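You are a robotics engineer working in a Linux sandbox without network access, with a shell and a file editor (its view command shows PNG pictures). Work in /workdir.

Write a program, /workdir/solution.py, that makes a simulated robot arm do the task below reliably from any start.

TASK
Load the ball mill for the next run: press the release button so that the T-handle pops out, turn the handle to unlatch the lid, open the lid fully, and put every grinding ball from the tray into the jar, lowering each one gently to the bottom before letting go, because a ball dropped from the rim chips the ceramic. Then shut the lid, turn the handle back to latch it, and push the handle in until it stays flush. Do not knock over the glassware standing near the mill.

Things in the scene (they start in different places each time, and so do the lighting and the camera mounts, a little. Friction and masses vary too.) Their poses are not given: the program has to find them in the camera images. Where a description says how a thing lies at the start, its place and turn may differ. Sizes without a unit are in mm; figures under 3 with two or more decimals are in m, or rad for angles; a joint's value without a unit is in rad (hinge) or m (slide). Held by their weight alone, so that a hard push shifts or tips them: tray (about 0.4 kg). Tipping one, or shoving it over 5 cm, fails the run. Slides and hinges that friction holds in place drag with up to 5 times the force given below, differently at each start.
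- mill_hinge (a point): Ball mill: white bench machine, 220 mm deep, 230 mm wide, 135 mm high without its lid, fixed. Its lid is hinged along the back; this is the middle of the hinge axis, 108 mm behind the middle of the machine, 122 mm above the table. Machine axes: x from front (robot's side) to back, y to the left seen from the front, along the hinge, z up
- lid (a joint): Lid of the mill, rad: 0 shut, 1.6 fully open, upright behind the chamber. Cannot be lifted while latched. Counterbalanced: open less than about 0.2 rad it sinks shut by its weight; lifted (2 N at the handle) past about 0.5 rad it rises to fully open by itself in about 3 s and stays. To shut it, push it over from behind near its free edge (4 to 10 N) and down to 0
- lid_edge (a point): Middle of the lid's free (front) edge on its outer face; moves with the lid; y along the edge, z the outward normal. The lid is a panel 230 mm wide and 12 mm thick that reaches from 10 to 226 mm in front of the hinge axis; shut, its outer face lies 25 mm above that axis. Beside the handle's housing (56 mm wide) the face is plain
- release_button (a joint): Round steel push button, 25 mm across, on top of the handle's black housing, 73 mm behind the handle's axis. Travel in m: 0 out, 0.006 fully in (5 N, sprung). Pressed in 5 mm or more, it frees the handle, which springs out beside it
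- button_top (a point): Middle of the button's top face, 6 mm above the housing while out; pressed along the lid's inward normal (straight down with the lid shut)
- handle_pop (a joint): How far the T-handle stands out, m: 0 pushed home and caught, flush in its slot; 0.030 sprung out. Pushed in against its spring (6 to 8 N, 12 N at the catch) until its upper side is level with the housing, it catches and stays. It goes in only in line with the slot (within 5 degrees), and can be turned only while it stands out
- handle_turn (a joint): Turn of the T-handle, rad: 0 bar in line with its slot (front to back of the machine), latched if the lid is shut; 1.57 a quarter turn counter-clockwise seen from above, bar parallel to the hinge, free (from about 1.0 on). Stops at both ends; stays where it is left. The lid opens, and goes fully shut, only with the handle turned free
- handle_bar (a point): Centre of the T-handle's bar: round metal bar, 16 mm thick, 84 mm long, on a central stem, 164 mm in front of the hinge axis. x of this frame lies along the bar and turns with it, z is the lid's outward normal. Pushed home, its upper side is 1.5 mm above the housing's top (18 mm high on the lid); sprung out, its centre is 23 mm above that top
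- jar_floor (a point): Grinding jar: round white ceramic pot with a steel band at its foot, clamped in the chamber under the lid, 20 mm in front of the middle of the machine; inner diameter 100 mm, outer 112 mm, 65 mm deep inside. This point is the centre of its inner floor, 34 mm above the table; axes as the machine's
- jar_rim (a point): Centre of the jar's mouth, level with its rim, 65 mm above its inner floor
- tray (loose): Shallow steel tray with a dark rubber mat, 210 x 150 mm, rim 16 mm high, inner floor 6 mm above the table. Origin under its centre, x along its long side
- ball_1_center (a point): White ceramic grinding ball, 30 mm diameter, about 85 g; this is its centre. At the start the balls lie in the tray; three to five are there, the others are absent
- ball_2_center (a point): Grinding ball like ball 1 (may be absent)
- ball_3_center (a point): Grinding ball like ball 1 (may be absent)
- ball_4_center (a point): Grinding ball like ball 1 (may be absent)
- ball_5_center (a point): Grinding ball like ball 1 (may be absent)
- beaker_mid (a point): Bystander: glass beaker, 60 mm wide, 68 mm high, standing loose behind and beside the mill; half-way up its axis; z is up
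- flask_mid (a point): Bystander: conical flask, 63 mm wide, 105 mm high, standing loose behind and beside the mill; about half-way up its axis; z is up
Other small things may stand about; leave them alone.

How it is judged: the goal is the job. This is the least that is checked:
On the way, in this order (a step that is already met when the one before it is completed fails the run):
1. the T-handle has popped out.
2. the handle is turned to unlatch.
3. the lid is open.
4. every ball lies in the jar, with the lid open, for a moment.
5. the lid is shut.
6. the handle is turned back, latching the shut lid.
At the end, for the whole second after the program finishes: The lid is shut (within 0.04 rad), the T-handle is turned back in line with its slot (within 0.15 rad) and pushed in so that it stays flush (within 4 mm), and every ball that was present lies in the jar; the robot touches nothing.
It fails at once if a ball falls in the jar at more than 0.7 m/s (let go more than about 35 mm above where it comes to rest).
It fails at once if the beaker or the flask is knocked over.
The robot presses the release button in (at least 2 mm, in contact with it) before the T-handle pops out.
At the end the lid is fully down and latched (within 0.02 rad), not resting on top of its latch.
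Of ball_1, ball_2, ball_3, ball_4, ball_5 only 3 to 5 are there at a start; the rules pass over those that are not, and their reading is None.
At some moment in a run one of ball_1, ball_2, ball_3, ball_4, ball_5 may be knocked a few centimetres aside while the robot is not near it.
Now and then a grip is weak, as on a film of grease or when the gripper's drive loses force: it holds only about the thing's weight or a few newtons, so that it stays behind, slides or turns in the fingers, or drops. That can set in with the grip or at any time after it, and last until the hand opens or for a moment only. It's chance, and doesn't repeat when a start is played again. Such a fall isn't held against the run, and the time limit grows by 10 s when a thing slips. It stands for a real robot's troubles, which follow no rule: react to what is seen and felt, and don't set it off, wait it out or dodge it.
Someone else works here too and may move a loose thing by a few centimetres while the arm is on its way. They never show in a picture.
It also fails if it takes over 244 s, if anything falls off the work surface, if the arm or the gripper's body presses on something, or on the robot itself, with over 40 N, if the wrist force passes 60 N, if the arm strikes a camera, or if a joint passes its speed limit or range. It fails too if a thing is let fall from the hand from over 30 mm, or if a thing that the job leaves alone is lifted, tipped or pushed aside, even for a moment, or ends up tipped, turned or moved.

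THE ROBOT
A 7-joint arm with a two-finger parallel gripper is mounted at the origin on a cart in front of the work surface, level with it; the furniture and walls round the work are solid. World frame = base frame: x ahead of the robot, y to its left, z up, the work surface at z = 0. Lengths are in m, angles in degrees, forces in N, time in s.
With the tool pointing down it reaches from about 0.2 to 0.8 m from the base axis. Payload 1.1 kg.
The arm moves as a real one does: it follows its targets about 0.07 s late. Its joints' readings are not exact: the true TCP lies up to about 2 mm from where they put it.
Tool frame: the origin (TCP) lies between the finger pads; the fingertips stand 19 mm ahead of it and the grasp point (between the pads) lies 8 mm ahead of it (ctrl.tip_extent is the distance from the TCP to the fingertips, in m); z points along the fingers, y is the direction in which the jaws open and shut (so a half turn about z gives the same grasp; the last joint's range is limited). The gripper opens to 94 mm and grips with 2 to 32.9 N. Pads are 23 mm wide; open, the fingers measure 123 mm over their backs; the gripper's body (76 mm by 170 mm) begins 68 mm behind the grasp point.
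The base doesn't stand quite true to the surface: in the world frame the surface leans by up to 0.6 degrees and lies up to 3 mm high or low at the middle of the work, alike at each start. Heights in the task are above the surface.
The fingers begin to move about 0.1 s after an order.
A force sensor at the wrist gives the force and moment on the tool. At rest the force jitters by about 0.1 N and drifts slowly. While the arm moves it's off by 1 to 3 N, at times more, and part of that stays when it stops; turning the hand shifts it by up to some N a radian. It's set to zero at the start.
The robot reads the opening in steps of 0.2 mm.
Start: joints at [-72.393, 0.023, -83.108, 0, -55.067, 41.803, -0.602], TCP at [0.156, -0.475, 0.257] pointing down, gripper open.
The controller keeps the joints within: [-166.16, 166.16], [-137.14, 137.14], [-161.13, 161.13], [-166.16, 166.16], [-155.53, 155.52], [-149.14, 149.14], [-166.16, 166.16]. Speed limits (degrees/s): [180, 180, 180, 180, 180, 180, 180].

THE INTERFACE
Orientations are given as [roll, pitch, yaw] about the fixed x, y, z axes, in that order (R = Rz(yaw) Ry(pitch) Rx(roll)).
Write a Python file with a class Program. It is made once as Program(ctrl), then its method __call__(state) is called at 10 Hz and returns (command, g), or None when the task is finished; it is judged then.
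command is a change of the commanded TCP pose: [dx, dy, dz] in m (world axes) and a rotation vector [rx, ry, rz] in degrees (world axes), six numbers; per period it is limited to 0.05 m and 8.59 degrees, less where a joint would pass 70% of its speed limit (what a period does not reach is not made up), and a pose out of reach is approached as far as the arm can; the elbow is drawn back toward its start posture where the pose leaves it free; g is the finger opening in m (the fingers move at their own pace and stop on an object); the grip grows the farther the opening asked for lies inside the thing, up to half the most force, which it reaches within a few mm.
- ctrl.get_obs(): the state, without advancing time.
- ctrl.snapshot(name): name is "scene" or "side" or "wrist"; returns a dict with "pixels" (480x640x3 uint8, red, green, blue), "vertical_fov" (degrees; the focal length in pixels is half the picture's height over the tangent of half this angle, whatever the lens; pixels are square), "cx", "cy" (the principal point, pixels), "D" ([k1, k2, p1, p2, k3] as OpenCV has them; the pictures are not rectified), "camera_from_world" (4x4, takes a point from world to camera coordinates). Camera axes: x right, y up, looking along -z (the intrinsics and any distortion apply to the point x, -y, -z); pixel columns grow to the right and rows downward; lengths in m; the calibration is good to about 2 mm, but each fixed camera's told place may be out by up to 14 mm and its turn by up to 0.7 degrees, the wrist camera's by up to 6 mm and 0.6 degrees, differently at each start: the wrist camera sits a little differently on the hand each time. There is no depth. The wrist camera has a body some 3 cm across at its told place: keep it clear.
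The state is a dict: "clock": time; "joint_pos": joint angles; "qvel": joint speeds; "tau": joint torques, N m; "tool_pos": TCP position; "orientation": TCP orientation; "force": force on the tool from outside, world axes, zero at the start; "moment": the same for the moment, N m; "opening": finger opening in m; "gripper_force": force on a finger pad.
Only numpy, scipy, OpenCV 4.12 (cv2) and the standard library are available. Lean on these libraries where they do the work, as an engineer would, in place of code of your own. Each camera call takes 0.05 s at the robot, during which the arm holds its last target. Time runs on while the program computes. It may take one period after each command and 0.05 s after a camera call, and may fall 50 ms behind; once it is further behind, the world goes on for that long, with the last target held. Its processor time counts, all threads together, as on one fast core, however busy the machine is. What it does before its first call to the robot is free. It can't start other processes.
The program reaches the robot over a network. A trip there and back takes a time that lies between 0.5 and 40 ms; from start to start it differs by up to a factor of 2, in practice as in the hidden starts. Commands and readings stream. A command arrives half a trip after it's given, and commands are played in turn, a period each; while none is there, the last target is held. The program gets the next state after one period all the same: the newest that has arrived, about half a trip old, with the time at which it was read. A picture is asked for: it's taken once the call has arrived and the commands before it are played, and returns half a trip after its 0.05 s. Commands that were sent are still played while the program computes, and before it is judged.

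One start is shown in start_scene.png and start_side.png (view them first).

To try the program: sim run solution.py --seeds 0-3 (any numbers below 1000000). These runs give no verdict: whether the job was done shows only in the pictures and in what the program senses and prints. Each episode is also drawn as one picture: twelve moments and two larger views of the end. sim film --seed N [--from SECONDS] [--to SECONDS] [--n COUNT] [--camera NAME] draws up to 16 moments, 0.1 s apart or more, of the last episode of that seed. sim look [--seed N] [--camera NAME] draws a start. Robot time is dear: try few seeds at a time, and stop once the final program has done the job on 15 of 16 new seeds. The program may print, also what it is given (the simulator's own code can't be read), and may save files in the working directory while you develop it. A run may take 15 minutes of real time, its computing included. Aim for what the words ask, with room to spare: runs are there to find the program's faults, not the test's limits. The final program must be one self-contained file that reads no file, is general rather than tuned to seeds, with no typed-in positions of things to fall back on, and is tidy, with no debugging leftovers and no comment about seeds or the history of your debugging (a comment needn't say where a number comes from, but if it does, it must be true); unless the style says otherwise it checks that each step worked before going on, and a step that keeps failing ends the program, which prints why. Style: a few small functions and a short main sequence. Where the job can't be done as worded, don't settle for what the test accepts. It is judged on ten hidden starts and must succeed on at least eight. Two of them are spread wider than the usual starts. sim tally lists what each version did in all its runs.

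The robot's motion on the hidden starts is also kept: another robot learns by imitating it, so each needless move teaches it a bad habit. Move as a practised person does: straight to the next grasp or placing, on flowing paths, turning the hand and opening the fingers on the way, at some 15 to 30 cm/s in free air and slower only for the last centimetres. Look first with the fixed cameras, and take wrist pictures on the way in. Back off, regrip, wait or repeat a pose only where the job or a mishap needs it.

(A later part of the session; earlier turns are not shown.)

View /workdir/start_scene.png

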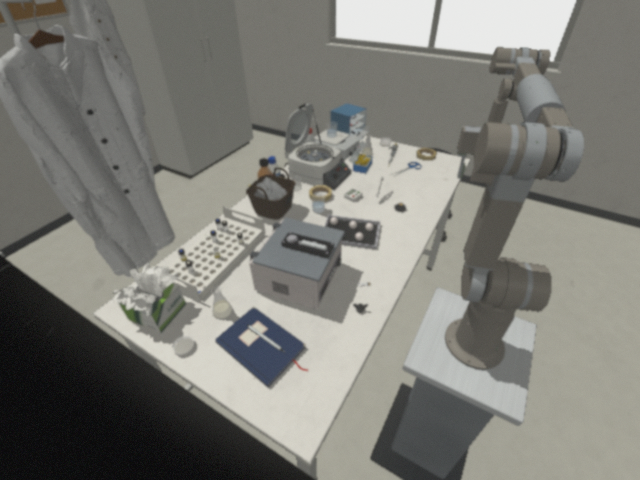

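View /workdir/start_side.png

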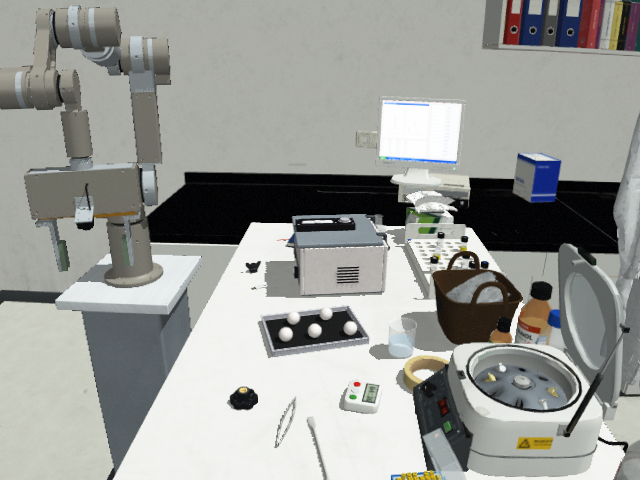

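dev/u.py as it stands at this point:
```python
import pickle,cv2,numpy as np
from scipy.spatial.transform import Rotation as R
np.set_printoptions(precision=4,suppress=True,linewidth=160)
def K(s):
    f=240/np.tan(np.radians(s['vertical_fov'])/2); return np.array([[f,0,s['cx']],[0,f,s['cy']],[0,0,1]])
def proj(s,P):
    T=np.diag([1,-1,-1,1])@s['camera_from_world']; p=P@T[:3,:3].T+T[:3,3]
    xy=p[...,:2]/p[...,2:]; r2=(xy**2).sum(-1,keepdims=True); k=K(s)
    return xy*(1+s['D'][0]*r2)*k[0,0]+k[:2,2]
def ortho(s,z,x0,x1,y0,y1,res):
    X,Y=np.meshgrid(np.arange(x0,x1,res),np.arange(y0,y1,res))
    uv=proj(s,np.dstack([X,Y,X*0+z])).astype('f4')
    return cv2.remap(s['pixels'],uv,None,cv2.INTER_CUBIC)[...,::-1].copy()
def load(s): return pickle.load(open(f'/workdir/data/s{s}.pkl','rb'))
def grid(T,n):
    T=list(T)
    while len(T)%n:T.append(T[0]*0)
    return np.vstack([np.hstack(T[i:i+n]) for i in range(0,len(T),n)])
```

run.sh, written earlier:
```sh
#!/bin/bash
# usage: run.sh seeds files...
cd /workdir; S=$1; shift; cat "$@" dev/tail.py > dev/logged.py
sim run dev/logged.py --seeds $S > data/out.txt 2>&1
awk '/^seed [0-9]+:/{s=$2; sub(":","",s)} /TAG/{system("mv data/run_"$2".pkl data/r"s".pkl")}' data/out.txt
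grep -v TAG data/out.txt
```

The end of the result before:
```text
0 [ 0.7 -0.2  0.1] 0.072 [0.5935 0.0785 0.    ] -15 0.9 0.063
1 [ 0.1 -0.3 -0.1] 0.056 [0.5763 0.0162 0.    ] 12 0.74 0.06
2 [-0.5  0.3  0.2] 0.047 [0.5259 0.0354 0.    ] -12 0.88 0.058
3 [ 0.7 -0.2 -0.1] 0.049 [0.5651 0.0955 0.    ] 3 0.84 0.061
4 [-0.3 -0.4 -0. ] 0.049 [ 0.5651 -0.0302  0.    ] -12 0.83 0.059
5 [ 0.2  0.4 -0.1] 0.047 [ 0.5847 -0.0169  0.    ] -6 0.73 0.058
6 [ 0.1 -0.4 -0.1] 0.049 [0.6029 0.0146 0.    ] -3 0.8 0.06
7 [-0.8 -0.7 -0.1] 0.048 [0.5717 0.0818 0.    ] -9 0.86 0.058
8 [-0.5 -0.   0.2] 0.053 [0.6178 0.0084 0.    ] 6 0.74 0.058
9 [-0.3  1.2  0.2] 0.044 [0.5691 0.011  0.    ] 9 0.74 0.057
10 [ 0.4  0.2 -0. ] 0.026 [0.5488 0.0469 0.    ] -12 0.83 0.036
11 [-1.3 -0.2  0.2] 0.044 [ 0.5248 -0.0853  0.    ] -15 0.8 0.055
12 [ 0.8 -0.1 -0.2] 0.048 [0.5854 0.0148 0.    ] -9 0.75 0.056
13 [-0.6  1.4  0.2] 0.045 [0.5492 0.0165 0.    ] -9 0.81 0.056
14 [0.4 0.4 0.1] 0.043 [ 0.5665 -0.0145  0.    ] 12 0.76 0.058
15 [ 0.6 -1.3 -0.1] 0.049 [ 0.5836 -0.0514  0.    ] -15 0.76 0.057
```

```bash
cd /workdir; cat > dev/p1.py <<'E'

class Program:
    def __init__(self, ctrl):
        self.arm = Arm(ctrl); self.steps=self.main()
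    def __call__(self, state):
        self.arm.state=state
        return next(self.steps,None)
    def push(self,depth,limit,v=.01):
        a=self.arm; f0=a.force.copy()
        for i in range(int(depth/v*10)):
            a.goal=a.goal-[0,0,v*.1,0,0]
            yield from a.step()
            if a.force[2]-f0[2]>limit: a.halt(); break
        yield from a.wait(.4)
    def main(self):
        a=self.arm
        a.correction=calibrate_wrist(a.ctrl.snapshot('wrist'),a.ctrl.get_obs())
        m,_=match_housing(a.look('scene'),[.5,0],.42,.004,np.arange(-45,46,3))
        a.opening=0
        yield from a.go(m.at([-.1,-.04,.32]),yaw=180+m.yaw)
        yield from a.wait(.2)
        refine_mill(a.look(),m)
        yield from a.wait(.6)
        m=self.mill=refine_mill(a.look(),m)
        a.tilt_axis=m.turn.apply([0,1,0])
        yield from a.go(m.at(BUTTON+.03*UP),yaw=180+m.yaw)
        yield from a.go(m.at(BUTTON+.004*UP),SLOW)
        yield from a.settle()
        yield from self.push(.016,14)
        yield from a.go(m.at(BUTTON+.045*UP),BRISK)
        a.opening=.04
        yield from a.go(m.at(BAR_OUT+.03*UP),BRISK)
        a.look()
        yield from a.go(m.at(BAR_OUT-.009*UP),SLOW)
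        yield from a.settle()
        a.look()
        a.opening=.008
        yield from a.wait(.6)
        for k in range(18):
            yield from a.go(a.goal[:3],yaw=a.goal[3]+5)
            if np.linalg.norm(a.force)>25: return
        yield from a.settle()
        a.look();a.look('side')
        for ang in np.arange(.025,.66,.025):
            yield from a.go(m.on_lid(BAR_OUT,ang)-.009*UP,tilt=np.degrees(ang)*.4)
            if np.linalg.norm(a.force)>25: return
        yield from a.settle()
        a.look('side')
        a.opening=.05
        yield from a.wait(.2)
        yield from a.go(a.goal[:3]+m.turn.apply([-.03,0,.09]))
        a.look('side')
        yield from a.go(m.at([-.07,0,.3]),yaw=180+m.yaw)
        for i in range(4):
            yield from a.wait(.5); a.look('side')
        a.look();a.look('scene')
        yield from a.go(m.at([-.06,0,.2]))
        yield from a.settle()
        a.look()
        yield from a.go(m.at([-.02,-.03,.2]),yaw=270+m.yaw)
        yield from a.settle()
        a.look()
E
cat > dev/show.py <<'E'
import sys; from u import *
def run(s): return pickle.load(open(f'/workdir/data/r{s}.pkl','rb'))
if __name__=='__main__':
    log,pics,C,m=run(sys.argv[1]); t0,t1=map(float,sys.argv[2:4]); k=int(sys.argv[4]) if len(sys.argv)>4 else 1
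    Z=R.from_euler('z',-m[1],degrees=True)
    np.set_printoptions(precision=1,floatmode='fixed')
    f=lambda v,p=1:' '.join(f'{x:6.{p}f}' for x in v)
    for l in log[::k]:
        if t0<=l['clock']<=t1: print(f"{l['clock']:6.2f} tip{f(Z.apply(l['tip']-m[0])*1e3)} err{f(Z.apply(l['tool_pos']-l['cmd'])*1e3)} yaw{(l['orientation'][2]-m[1])%360:6.1f} F{f(Z.apply(l['force']))} Mz{l['moment'][2]:5.2f} o{l['opening']*1e3:5.1f} {l['gripper_force']:4.1f} {l['where'][:40]}")
E
cat > dev/pics.py <<'E'
from show import *
log,pics,C,m=run(sys.argv[1]); a,b=map(int,sys.argv[2:4]) if len(sys.argv)>2 else (0,99)
T=[]
for i,d in list(enumerate(pics))[a:b]:
    im=d['pixels'][...,::-1].copy(); cv2.putText(im,f"{i} t={d['st']['clock']:.1f}",(5,20),0,.7,(0,0,255),2);T.append(im)
cv2.imwrite('/workdir/pics/o.png',grid(T,3 if len(T)<=12 else 4))
E
dev/run.sh 3 dev/core.py dev/p1.py; cd dev; python3 show.py 3 4 19; python3 pics.py 3 4 20
```

View /workdir/pics/o.png

```text
seed 3: ran (24.33 s)
  peaks (forces smoothed over 0.04 s; joint_speed as a share of its limit): {'wrist_N': 22.58, 'joint_speed': 0.4}
  printed:
    refine 0.81 4 [ 5.6460e-01  8.3300e-02 -1.2000e-03  2.3267e+00] 0.44
    refine 0.75 4 [ 5.6470e-01  8.3600e-02 -2.2000e-03  2.3622e+00] 0.43
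seed 3 drawn, picture: /workdir/pics/film_18_3.png
1 run
  4.01 tip -51.4  -17.7  273.0 err -27.1   -7.3   28.7 yaw 180.4 F   0.1   -1.1    0.4 Mz 0.01 o  0.4  0.0 go/step
  4.11 tip -35.0  -13.5  255.2 err -25.8   -6.9   27.4 yaw 180.3 F   0.2   -0.4    0.1 Mz 0.01 o  0.4  0.0 go/step
  4.21 tip -19.0   -9.4  237.8 err -22.2   -5.9   24.5 yaw 180.3 F   2.0    0.3   -0.5 Mz-0.00 o  0.4  0.0 go/step
  4.31 tip  -4.9   -5.8  221.6 err -16.3   -4.4   20.2 yaw 180.2 F   0.3   -0.6   -0.3 Mz 0.01 o  0.4  0.0 go/step
  4.41 tip   6.0   -3.0  207.4 err  -9.6   -2.6   15.3 yaw 180.1 F   0.3    0.2   -0.8 Mz-0.01 o  0.4  0.0 go/step
  4.51 tip  12.8   -1.3  196.6 err  -4.1   -1.2   11.3 yaw 180.1 F  -0.3    0.4   -1.4 Mz-0.00 o  0.4  0.0 settle/wait/step
  4.61 tip  17.5   -0.3  191.1 err   0.4   -0.3   10.7 yaw 180.0 F  -0.0    0.1   -0.5 Mz 0.01 o  0.4  0.0 settle/wait/step
  4.71 tip  20.4    0.1  188.3 err   3.2    0.1   11.2 yaw 180.0 F   0.2    0.3   -0.2 Mz 0.00 o  0.4  0.0 settle/wait/step
  4.81 tip  19.3   -0.0  183.4 err   2.1   -0.0    7.9 yaw 180.0 F  -0.6    0.5   -1.0 Mz 0.00 o  0.4  0.0 settle/wait/step
  4.91 tip  18.1   -0.1  179.3 err   1.0   -0.1    4.3 yaw 180.0 F  -0.7    0.7   -0.9 Mz 0.00 o  0.4  0.0 settle/wait/step
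  5.01 tip  17.6   -0.2  177.2 err   0.6   -0.2    2.2 yaw 180.0 F  -0.5   -0.2   -0.7 Mz-0.00 o  0.4  0.0 settle/wait/step
  5.11 tip  17.5   -0.2  176.5 err   0.4   -0.2    1.6 yaw 180.0 F  -0.2   -0.5   -0.6 Mz-0.00 o  0.4  0.0 push/step
  5.21 tip  17.4   -0.2  176.3 err   0.3   -0.2    1.7 yaw 180.0 F  -0.4   -0.2   -0.7 Mz-0.00 o  0.4  0.0 push/step
  5.31 tip  17.3   -0.2  176.0 err   0.3   -0.2    1.9 yaw 180.0 F  -0.1   -0.1   -0.7 Mz-0.00 o  0.4  0.0 push/step
  5.41 tip  17.2   -0.2  175.5 err   0.2   -0.2    2.1 yaw 180.0 F  -0.2   -0.1   -0.5 Mz 0.00 o  0.4  0.0 push/step
  5.51 tip  17.2   -0.2  174.8 err   0.1   -0.2    2.3 yaw 180.0 F  -0.2   -0.3   -0.8 Mz 0.00 o  0.4  0.0 push/step
  5.61 tip  17.1   -0.2  173.9 err   0.1   -0.2    2.4 yaw 180.0 F   0.1   -0.1   -0.4 Mz 0.00 o  0.4  0.0 push/step
  5.71 tip  17.1   -0.2  172.9 err   0.1   -0.2    2.4 yaw 180.0 F  -0.2    0.2    0.0 Mz 0.01 o  0.4  0.0 push/step
  5.81 tip  17.1   -0.2  171.9 err   0.0   -0.2    2.4 yaw 180.0 F   0.0   -0.2   -0.3 Mz 0.00 o  0.4  0.0 push/step
  5.91 tip  17.1   -0.2  170.9 err   0.1   -0.2    2.4 yaw 180.0 F  -0.5   -0.0   -0.6 Mz-0.00 o  0.4  0.0 push/step
  6.01 tip  17.1   -0.2  170.3 err   0.0   -0.2    2.8 yaw 180.0 F  -1.2   -0.2    2.6 Mz-0.01 o  0.4  1.6 push/step
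  6.11 tip  17.1   -0.2  170.0 err   0.1   -0.2    3.5 yaw 180.0 F  -1.9   -0.2    5.6 Mz-0.03 o  0.4  2.9 push/step
  6.21 tip  17.1   -0.2  169.3 err   0.1   -0.2    3.8 yaw 180.0 F  -1.7   -0.5    2.2 Mz-0.01 o  0.4  0.9 push/step
  6.31 tip  17.2   -0.2  167.1 err   0.2   -0.2    2.6 yaw 180.0 F  -1.1    0.1    2.4 Mz 0.00 o  0.4  1.6 push/step
  6.41 tip  17.2   -0.2  166.2 err   0.2   -0.2    2.7 yaw 180.0 F  -0.8    0.3    3.4 Mz-0.01 o  0.4  1.9 push/step
  6.51 tip  17.2   -0.2  165.4 err   0.1   -0.2    2.9 yaw 180.0 F  -1.3   -0.2    4.3 Mz-0.01 o  0.4  2.1 push/step
  6.61 tip  17.2   -0.2  164.5 err   0.1   -0.2    3.0 yaw 180.0 F  -2.2    0.1    8.3 Mz-0.02 o  0.4  4.1 push/step
  6.71 tip  17.2   -0.2  164.5 err   0.2   -0.2    3.9 yaw 180.0 F  -3.5    1.3   11.2 Mz-0.05 o  0.4  5.7 push/wait/step
  6.81 tip  17.2   -0.2  164.4 err   0.1   -0.2    4.6 yaw 180.0 F  -4.6    1.4   15.1 Mz-0.05 o  0.4  7.5 push/wait/step
  6.91 tip  17.2   -0.2  164.4 err   0.1   -0.2    5.1 yaw 180.0 F  -5.5    1.1   18.1 Mz-0.06 o  0.4  9.0 push/wait/step
  7.01 tip  17.2   -0.2  164.3 err   0.1   -0.2    5.3 yaw 180.0 F  -6.4    1.2   20.1 Mz-0.06 o  0.4 10.1 push/wait/step
  7.11 tip  17.2   -0.2  164.3 err   0.1   -0.2    4.1 yaw 180.0 F  -6.9    1.2   21.4 Mz-0.08 o  0.4 10.7 go/step
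  7.21 tip  17.2   -0.2  164.3 err   0.1   -0.2    0.6 yaw 180.0 F  -7.0    1.2   21.6 Mz-0.07 o  0.4 10.8 go/step
  7.31 tip  17.2   -0.2  164.3 err   0.1   -0.2   -6.6 yaw 180.0 F  -7.0    1.0   21.5 Mz-0.07 o  0.4 10.8 go/step
  7.41 tip  17.2   -0.3  164.6 err   0.1   -0.3  -17.0 yaw 180.0 F  -0.9    1.2    6.0 Mz-0.00 o  0.4  3.2 go/step
  7.51 tip  17.2   -0.2  168.2 err   1.4   -0.2  -25.3 yaw 180.0 F   1.8    1.1    1.4 Mz 0.01 o  0.4  1.3 go/step
  7.61 tip  14.7   -0.5  177.0 err   2.7   -0.5  -27.2 yaw 180.0 F  -1.2   -0.2   -0.6 Mz 0.00 o  0.4  0.0 go/step
  7.71 tip  13.5   -0.6  191.0 err   8.8   -0.6  -20.6 yaw 180.0 F  -0.2   -0.6   -0.5 Mz-0.00 o 13.1  0.0 go/step
  7.81 tip  10.0   -0.9  204.6 err  16.2   -0.9  -10.8 yaw 180.0 F  -0.9   -2.3   -0.5 Mz-0.01 o 32.3  0.0 go/step
  7.91 tip   3.9   -0.7  216.8 err  23.2   -0.6   -0.2 yaw 180.0 F  -0.6   -0.2    0.9 Mz 0.00 o 39.0  0.0 go/step
  8.01 tip  -8.5   -0.5  221.0 err  24.3   -0.5    4.1 yaw 180.0 F  -0.2   -0.3    0.1 Mz-0.01 o 39.8  0.0 go/step
  8.16 tip -22.3   -0.4  221.4 err  21.3   -0.4    5.6 yaw 180.0 F   0.2   -0.5   -0.5 Mz 0.00 o 40.0  0.0 go/step
  8.26 tip -35.6   -0.6  219.3 err  15.5   -0.5    6.1 yaw 180.0 F  -1.9    0.8   -0.3 Mz 0.01 o 40.0  0.0 go/step
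  8.36 tip -45.4   -0.5  218.2 err   9.3   -0.5    9.0 yaw 180.0 F   0.0   -0.3    0.1 Mz 0.01 o 40.0  0.0 go/step
  8.46 tip -51.6   -0.5  214.7 err   4.3   -0.5   10.6 yaw 180.0 F  -0.6   -0.1   -0.1 Mz 0.01 o 40.0  0.0 go/step
  8.56 tip -54.8   -0.6  209.2 err   1.1   -0.6   10.7 yaw 180.0 F   0.3   -0.2   -0.7 Mz-0.01 o 40.0  0.0 go/step
  8.66 tip -56.7   -0.7  203.2 err  -0.7   -0.7   10.3 yaw 180.0 F  -0.3    0.5   -0.4 Mz 0.00 o 40.0  0.0 go/step
  8.76 tip -57.5   -0.8  198.4 err  -1.5   -0.8   10.5 yaw 180.0 F  -0.7    0.3   -0.5 Mz 0.00 o 40.0  0.0 settle/wait/step
  8.86 tip -56.6   -0.7  194.1 err  -0.7   -0.7   10.4 yaw 180.0 F  -0.5   -0.1   -0.8 Mz-0.00 o 40.0  0.0 settle/wait/step
  8.96 tip -56.1   -0.7  189.9 err  -0.2   -0.7    9.0 yaw 180.0 F   0.5   -0.1   -0.4 Mz 0.00 o 40.0  0.0 settle/wait/step
  9.06 tip -56.1   -0.7  185.2 err  -0.2   -0.7    5.8 yaw 180.0 F  -0.1    0.5   -0.8 Mz 0.01 o 40.0  0.0 settle/wait/step
  9.16 tip -56.2   -0.7  181.9 err  -0.2   -0.7    2.9 yaw 180.0 F  -0.3   -0.2   -0.3 Mz 0.00 o 40.0  0.0 settle/wait/step
  9.26 tip -56.1   -0.7  180.4 err  -0.1   -0.7    1.4 yaw 180.0 F  -0.8   -0.1   -0.3 Mz 0.00 o 40.0  0.0 settle/wait/step
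  9.36 tip -55.9   -0.6  180.1 err   0.0   -0.6    1.1 yaw 180.0 F  -0.7   -0.1   -0.3 Mz 0.00 o 40.0  0.0 wait/step
  9.51 tip -55.9   -0.6  180.0 err   0.1   -0.6    1.0 yaw 180.0 F  -0.6   -0.1   -0.3 Mz 0.01 o 40.0  0.0 wait/step
  9.61 tip -55.8   -0.6  179.9 err   0.1   -0.6    0.9 yaw 180.0 F  -0.8   -0.2   -0.3 Mz-0.00 o 27.3  0.0 wait/step
  9.71 tip -55.8   -0.6  179.9 err   0.2   -0.6    0.9 yaw 180.0 F  -1.0    1.3   -0.1 Mz 0.02 o 15.8 16.4 wait/step
  9.81 tip -55.8   -0.6  179.9 err   0.1   -0.6    0.9 yaw 180.0 F  -0.9    1.3   -0.2 Mz 0.02 o 15.8 16.4 wait/step
  9.91 tip -55.8   -0.6  179.9 err   0.2   -0.6    0.9 yaw 180.0 F  -0.9    1.3   -0.1 Mz 0.02 o 15.8 16.4 wait/step
 10.01 tip -55.8   -0.6  179.9 err   0.1   -0.6    0.9 yaw 180.0 F  -0.9    1.3   -0.2 Mz 0.03 o 15.8 16.4 go/step
 10.11 tip -55.8   -0.6  179.9 err   0.1   -0.6    0.9 yaw 180.0 F  -0.9    1.5   -0.3 Mz-0.01 o 15.8 16.4 go/step
 10.21 tip -55.8   -0.6  179.9 err   0.1   -0.6    0.9 yaw 180.7 F  -0.7    1.2   -0.1 Mz-0.30 o 15.8 16.5 go/step
 10.31 tip -55.8   -0.6  179.9 err   0.2   -0.6    0.9 yaw 182.5 F  -1.4    0.2   -0.1 Mz-0.31 o 15.8 16.5 go/step
 10.41 tip -55.8   -0.6  179.9 err   0.1   -0.6    0.9 yaw 185.5 F  -1.0    0.0   -1.0 Mz-0.32 o 15.8 16.5 go/step
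 10.51 tip -55.8   -0.7  179.9 err   0.1   -0.7    0.9 yaw 189.5 F  -1.3   -0.6    0.3 Mz-0.33 o 15.8 16.5 go/step
 10.61 tip -55.8   -0.7  179.9 err   0.2   -0.7    0.9 yaw 194.2 F  -0.4   -3.2   -0.8 Mz-0.33 o 15.8 16.5 go/step
 10.71 tip -55.8   -0.8  179.9 err   0.2   -0.8    0.9 yaw 199.2 F   0.9   -3.9   -1.0 Mz-0.33 o 15.8 16.5 go/step
 10.81 tip -55.7   -0.8  179.9 err   0.2   -0.8    0.9 yaw 204.2 F  -0.7   -4.5   -1.0 Mz-0.33 o 15.8 16.5 go/step
 10.91 tip -55.7   -0.9  179.9 err   0.2   -0.9    0.9 yaw 209.2 F  -0.2   -6.8   -0.5 Mz-0.34 o 15.8 16.5 go/step
 11.01 tip -55.7   -1.0  179.9 err   0.3   -0.9    0.9 yaw 214.2 F   1.3   -7.8   -1.1 Mz-0.34 o 15.8 16.5 go/step
 11.11 tip -55.6   -1.0  179.9 err   0.3   -1.0    0.9 yaw 219.2 F   0.3   -9.1   -1.2 Mz-0.34 o 15.8 16.5 go/step
 11.21 tip -55.6   -1.1  179.9 err   0.4   -1.1    0.9 yaw 224.2 F   1.5   -8.3   -0.9 Mz-0.35 o 15.8 16.5 go/step
 11.31 tip -55.5   -1.2  179.9 err   0.5   -1.1    0.9 yaw 229.2 F   1.1   -9.6   -2.6 Mz-0.34 o 15.8 16.6 go/step
 11.41 tip -55.4   -1.3  179.9 err   0.5   -1.2    0.9 yaw 234.2 F   1.8   -8.9   -2.4 Mz-0.35 o 15.8 16.6 go/step
 11.51 tip -55.3   -1.3  179.9 err   0.6   -1.3    0.9 yaw 239.2 F   1.9   -9.8   -2.6 Mz-0.33 o 15.8 16.6 go/step
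 11.61 tip -55.2   -1.4  179.9 err   0.7   -1.3    0.9 yaw 244.2 F   1.7   -9.4   -0.6 Mz-0.35 o 15.8 16.6 go/step
 11.71 tip -55.1   -1.4  179.8 err   0.8   -1.4    0.8 yaw 249.2 F   1.1  -10.0    1.3 Mz-0.35 o 15.8 16.6 go/step
 11.81 tip -55.0   -1.4  179.8 err   0.9   -1.4    0.8 yaw 254.2 F   1.2  -10.8   -0.5 Mz-0.35 o 15.8 16.6 settle/wait/step
 11.91 tip -54.9   -1.5  179.8 err   1.0   -1.4    0.8 yaw 259.1 F   2.8  -10.5    0.3 Mz-0.35 o 15.8 16.5 settle/wait/step
 12.01 tip -54.8   -1.5  179.8 err   1.1   -1.4    0.8 yaw 263.3 F   2.6  -10.5   -0.9 Mz-0.34 o 15.8 16.5 settle/wait/step
 12.11 tip -54.7   -1.5  179.9 err   1.2   -1.4    0.9 yaw 266.6 F   2.5  -10.7    0.2 Mz-0.32 o 15.8 16.5 settle/wait/step
 12.21 tip -54.7   -1.5  179.9 err   1.2   -1.4    0.9 yaw 268.6 F   2.3  -10.7    0.2 Mz-0.32 o 15.8 16.5 settle/wait/step
 12.31 tip -54.7   -1.5  179.8 err   1.2   -1.4    0.8 yaw 269.6 F   2.5  -10.7   -0.2 Mz-0.31 o 15.8 16.5 settle/wait/step
 12.41 tip -54.7   -1.5  179.9 err   1.1   -1.4    0.5 yaw 269.9 F   2.7  -11.0   -0.2 Mz-0.32 o 15.8 16.5 go/step
 12.62 tip -54.7   -1.5  179.8 err   0.6   -1.4   -0.6 yaw 269.9 F   2.2  -11.0    2.7 Mz-0.32 o 15.8 16.5 go/step
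 12.72 tip -54.7   -1.5  179.2 err  -0.4   -1.4   -3.2 yaw 269.9 F   2.8  -10.5    5.0 Mz-0.33 o 15.8 16.5 go/step
 12.82 tip -54.7   -1.5  179.2 err  -1.8   -1.4   -6.2 yaw 269.9 F   2.3  -10.8    3.7 Mz-0.30 o 15.8 16.5 go/step
 12.92 tip -54.5   -1.5  180.2 err  -3.3   -1.4   -8.8 yaw 270.0 F   2.1  -10.5   -2.2 Mz-0.27 o 15.8 16.5 go/step
 13.02 tip -53.7   -1.4  182.2 err  -4.5   -1.3  -10.8 yaw 270.0 F   0.9  -11.5   -2.4 Mz-0.26 o 15.8 16.5 go/step
 13.12 tip -52.4   -1.3  185.6 err  -5.2   -1.2  -11.4 yaw 270.1 F   0.1  -13.3   -3.1 Mz-0.19 o 15.8 16.5 go/step
 13.22 tip -50.8   -1.2  189.3 err  -5.7   -1.1  -11.5 yaw 270.2 F  -0.5  -14.5   -3.0 Mz-0.10 o 15.8 16.4 go/step
 13.32 tip -49.1   -1.3  193.0 err  -6.2   -1.1  -11.6 yaw 270.2 F  -1.3  -12.8   -2.1 Mz-0.08 o 15.8 16.4 go/step
 13.42 tip -47.1   -1.3  196.9 err  -6.6   -1.1  -11.5 yaw 270.3 F  -1.8  -10.5   -1.9 Mz-0.05 o 15.8 16.4 go/step
 13.52 tip -45.1   -1.3  200.7 err  -7.0   -1.1  -11.3 yaw 270.3 F  -2.1   -9.0   -2.6 Mz-0.03 o 15.8 16.4 go/step
 13.62 tip -43.0   -1.3  204.5 err  -7.3   -1.1  -11.1 yaw 270.3 F  -2.7   -9.5   -2.6 Mz-0.03 o 15.8 16.4 go/step
 13.72 tip -40.8   -1.3  208.2 err  -7.8   -1.0  -11.0 yaw 270.3 F  -3.8   -9.2   -1.3 Mz-0.00 o 15.8 16.4 go/step
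 13.82 tip -38.5   -1.2  211.9 err  -8.1   -1.0  -10.8 yaw 270.3 F  -3.5   -9.6   -0.5 Mz 0.02 o 15.8 16.4 go/step
 13.92 tip -36.1   -1.2  215.5 err  -8.5   -1.0  -10.6 yaw 270.3 F  -4.2   -8.8   -0.3 Mz 0.05 o 15.8 16.4 go/step
 14.02 tip -33.6   -1.1  219.2 err  -8.9   -0.9  -10.3 yaw 270.3 F  -5.1   -8.5    0.7 Mz 0.07 o 15.8 16.4 go/step
 14.12 tip -31.0   -1.1  222.7 err  -9.2   -0.9  -10.1 yaw 270.3 F  -5.9   -8.6    0.6 Mz 0.09 o 15.8 16.4 go/step
 14.22 tip -28.4   -1.1  226.1 err  -9.6   -0.9   -9.9 yaw 270.3 F  -4.8   -8.9    1.0 Mz 0.12 o 15.8 16.4 go/step
 14.32 tip -25.7   -1.1  229.4 err -10.1   -0.9   -9.7 yaw 270.3 F  -4.4   -8.8    0.8 Mz 0.12 o 15.8 16.4 go/step
 14.42 tip -23.1   -1.0  232.6 err -10.6   -0.8   -9.6 yaw 270.3 F  -3.9   -8.7    0.7 Mz 0.15 o 15.8 16.4 go/step
 14.52 tip -20.4   -1.0  235.7 err -11.1   -0.8   -9.5 yaw 270.2 F  -4.5   -8.2    0.7 Mz 0.14 o 15.8 16.4 go/step
 14.62 tip -17.4   -1.0  238.8 err -11.5   -0.7   -9.2 yaw 270.2 F  -4.6   -9.2    1.1 Mz 0.17 o 15.8 16.4 go/step
 14.72 tip -14.2   -0.9  242.0 err -11.7   -0.7   -8.8 yaw 270.2 F  -5.8   -8.6    2.2 Mz 0.19 o 15.8 16.4 go/step
 14.82 tip -10.9   -0.8  245.1 err -11.9   -0.6   -8.5 yaw 270.2 F  -5.5   -9.0    2.7 Mz 0.17 o 15.8 16.4 go/step
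 14.92 tip  -7.6   -0.8  248.2 err -12.1   -0.6   -8.1 yaw 270.2 F  -6.1   -9.5    2.9 Mz 0.20 o 15.8 16.4 go/step
 15.02 tip  -4.2   -0.7  251.1 err -12.3   -0.5   -7.6 yaw 270.2 F  -6.5   -9.5    3.7 Mz 0.24 o 15.8 16.4 go/step
 15.12 tip  -0.6   -0.7  254.1 err -12.1   -0.5   -7.0 yaw 270.2 F  -5.3   -9.0    5.3 Mz 0.29 o 15.8 16.4 settle/wait/step
 15.22 tip   2.9   -0.7  256.8 err -11.3   -0.4   -6.0 yaw 270.2 F  -6.8   -9.0    6.2 Mz 0.30 o 15.8 16.4 settle/wait/step
 15.32 tip   6.1   -0.6  259.2 err  -9.9   -0.4   -4.8 yaw 270.2 F  -6.9   -8.8    6.6 Mz 0.31 o 15.8 16.4 settle/wait/step
 15.42 tip   8.8   -0.6  261.1 err  -8.0   -0.3   -3.6 yaw 270.2 F  -5.9   -8.8    7.5 Mz 0.30 o 15.8 16.4 settle/wait/step
 15.52 tip  10.7   -0.5  262.2 err  -6.5   -0.3   -2.6 yaw 270.2 F  -5.6   -9.0    7.6 Mz 0.25 o 15.8 16.5 settle/wait/step
 15.62 tip  11.6   -0.5  262.9 err  -5.5   -0.3   -2.0 yaw 270.2 F  -5.5   -8.8    8.0 Mz 0.23 o 15.8 16.5 settle/wait/step
 15.72 tip  12.0   -0.5  263.1 err  -5.1   -0.3   -1.8 yaw 270.2 F  -5.1   -9.0    7.6 Mz 0.25 o 15.8 16.5 wait/step
 15.87 tip  12.1   -0.5  263.2 err  -5.0   -0.3   -1.7 yaw 270.2 F  -5.1   -9.0    7.6 Mz 0.27 o 15.8 16.5 wait/step
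 15.97 tip  15.2    3.2  262.5 err  -1.3    3.2   -4.2 yaw 270.4 F   0.1   -0.5   -0.5 Mz-0.01 o 28.5  0.0 go/step
 16.07 tip  16.8    3.7  262.4 err   2.3    3.7  -10.0 yaw 270.4 F   1.2   -0.4   -0.7 Mz-0.02 o 45.5  0.7 go/step
 16.17 tip  17.9    2.8  264.5 err   7.6    2.8  -19.2 yaw 270.3 F  -0.1   -0.6   -1.1 Mz-0.01 o 49.5  0.1 go/step
 16.27 tip  16.7    2.1  273.3 err  12.5    2.0  -27.4 yaw 270.2 F   0.6   -0.3    0.2 Mz-0.01 o 49.9  0.1 go/step
 16.37 tip  12.7    1.8  287.3 err  15.4    1.7  -31.8 yaw 270.2 F   0.2   -1.1   -0.1 Mz-0.01 o 49.9  0.0 go/step
 16.52 tip   6.3    0.5  307.8 err  15.6    0.4  -26.9 yaw 269.8 F  -0.5   -0.9   -1.3 Mz-0.01 o 50.1  0.0 go/step
 16.62 tip  -0.4   -1.7  323.4 err  14.6   -1.9  -20.4 yaw 268.5 F  -0.7    0.2    0.6 Mz 0.01 o 50.1  0.0 go/step
 16.72 tip  -7.0   -2.7  339.6 err  12.6   -2.8   -6.7 yaw 266.0 F  -0.4   -1.8    1.5 Mz 0.01 o 50.1  0.0 go/step
 16.82 tip -12.9   -2.6  347.7 err  11.0   -2.8    3.4 yaw 261.9 F  -0.4   -0.5   -0.2 Mz 0.00 o 50.1  0.0 go/step
 16.92 tip -17.9   -2.5  348.2 err  10.1   -2.7    8.2 yaw 256.3 F  -0.9    1.4    0.2 Mz 0.01 o 50.1  0.0 go/step
 17.02 tip -22.5   -2.5  344.7 err   9.9   -2.6    8.9 yaw 249.8 F   0.1   -0.3    0.2 Mz 0.01 o 50.1  0.0 go/step
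 17.12 tip -26.8   -2.5  339.8 err  10.0   -2.6    8.2 yaw 242.9 F   0.1    0.1   -0.0 Mz 0.01 o 50.1  0.0 go/step
 17.22 tip -31.2   -2.4  335.3 err  10.0   -2.6    7.9 yaw 236.0 F   0.2   -0.4    0.0 Mz-0.00 o 50.1  0.0 go/step
 17.32 tip -35.6   -2.4  331.1 err  10.1   -2.5    7.9 yaw 229.1 F  -0.4   -1.4   -1.5 Mz 0.01 o 50.1  0.0 go/step
 17.42 tip -40.0   -2.3  326.9 err  10.1   -2.5    7.9 yaw 222.2 F  -0.7   -1.4   -1.1 Mz-0.01 o 50.1  0.0 go/step
 17.52 tip -44.4   -2.3  322.7 err  10.1   -2.4    8.0 yaw 215.2 F  -0.5    0.4   -1.7 Mz 0.00 o 50.1  0.0 go/step
 17.62 tip -48.8   -2.2  318.5 err  10.1   -2.4    8.0 yaw 208.3 F  -0.7    0.6    0.1 Mz 0.00 o 50.1  0.0 go/step
 17.72 tip -53.2   -2.2  314.3 err   9.7   -2.3    7.7 yaw 201.4 F   1.2   -0.1    1.0 Mz-0.00 o 50.1  0.0 wait/step
 17.82 tip -57.6   -2.2  310.2 err   8.7   -2.3    6.7 yaw 194.7 F  -0.3    0.6   -0.3 Mz 0.01 o 50.1  0.0 wait/step
 17.92 tip -61.4   -2.1  306.7 err   7.0   -2.2    5.3 yaw 188.8 F  -0.6    0.2   -0.7 Mz 0.01 o 50.1  0.0 wait/step
 18.02 tip -64.5   -2.1  303.9 err   5.1   -2.2    3.5 yaw 184.3 F  -0.6   -1.1   -0.0 Mz 0.01 o 50.1  0.0 wait/step
 18.12 tip -66.3   -2.1  302.2 err   3.6   -2.2    2.2 yaw 181.5 F  -0.6   -0.4   -0.3 Mz 0.00 o 50.1  0.0 wait/step
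 18.22 tip -67.4   -2.1  301.3 err   2.6   -2.2    1.3 yaw 180.2 F   0.5   -0.9   -0.0 Mz-0.00 o 50.1  0.0 wait/step
 18.37 tip -68.7   -1.5  300.8 err   1.3   -1.5    0.8 yaw 179.8 F  -0.0   -0.2   -0.1 Mz-0.00 o 50.1  0.0 wait/step
 18.47 tip -69.1   -0.9  300.9 err   0.8   -0.9    0.9 yaw 179.9 F  -0.1   -0.4   -0.5 Mz 0.00 o 50.1  0.0 wait/step
 18.57 tip -69.5   -0.5  300.9 err   0.5   -0.5    0.9 yaw 180.0 F   0.2   -0.5   -0.3 Mz 0.00 o 50.1  0.0 wait/step
 18.67 tip -69.7   -0.3  300.9 err   0.3   -0.3    0.9 yaw 180.0 F   0.0   -0.2   -0.5 Mz 0.01 o 50.1  0.0 wait/step
 18.77 tip -69.8   -0.3  300.9 err   0.2   -0.3    0.9 yaw 180.0 F  -0.1   -0.2   -0.4 Mz 0.00 o 50.1  0.0 wait/step
 18.93 tip -69.8   -0.3  300.8 err   0.1   -0.3    0.8 yaw 180.0 F   0.1   -0.2   -0.4 Mz-0.00 o 50.1  0.0 wait/step
```

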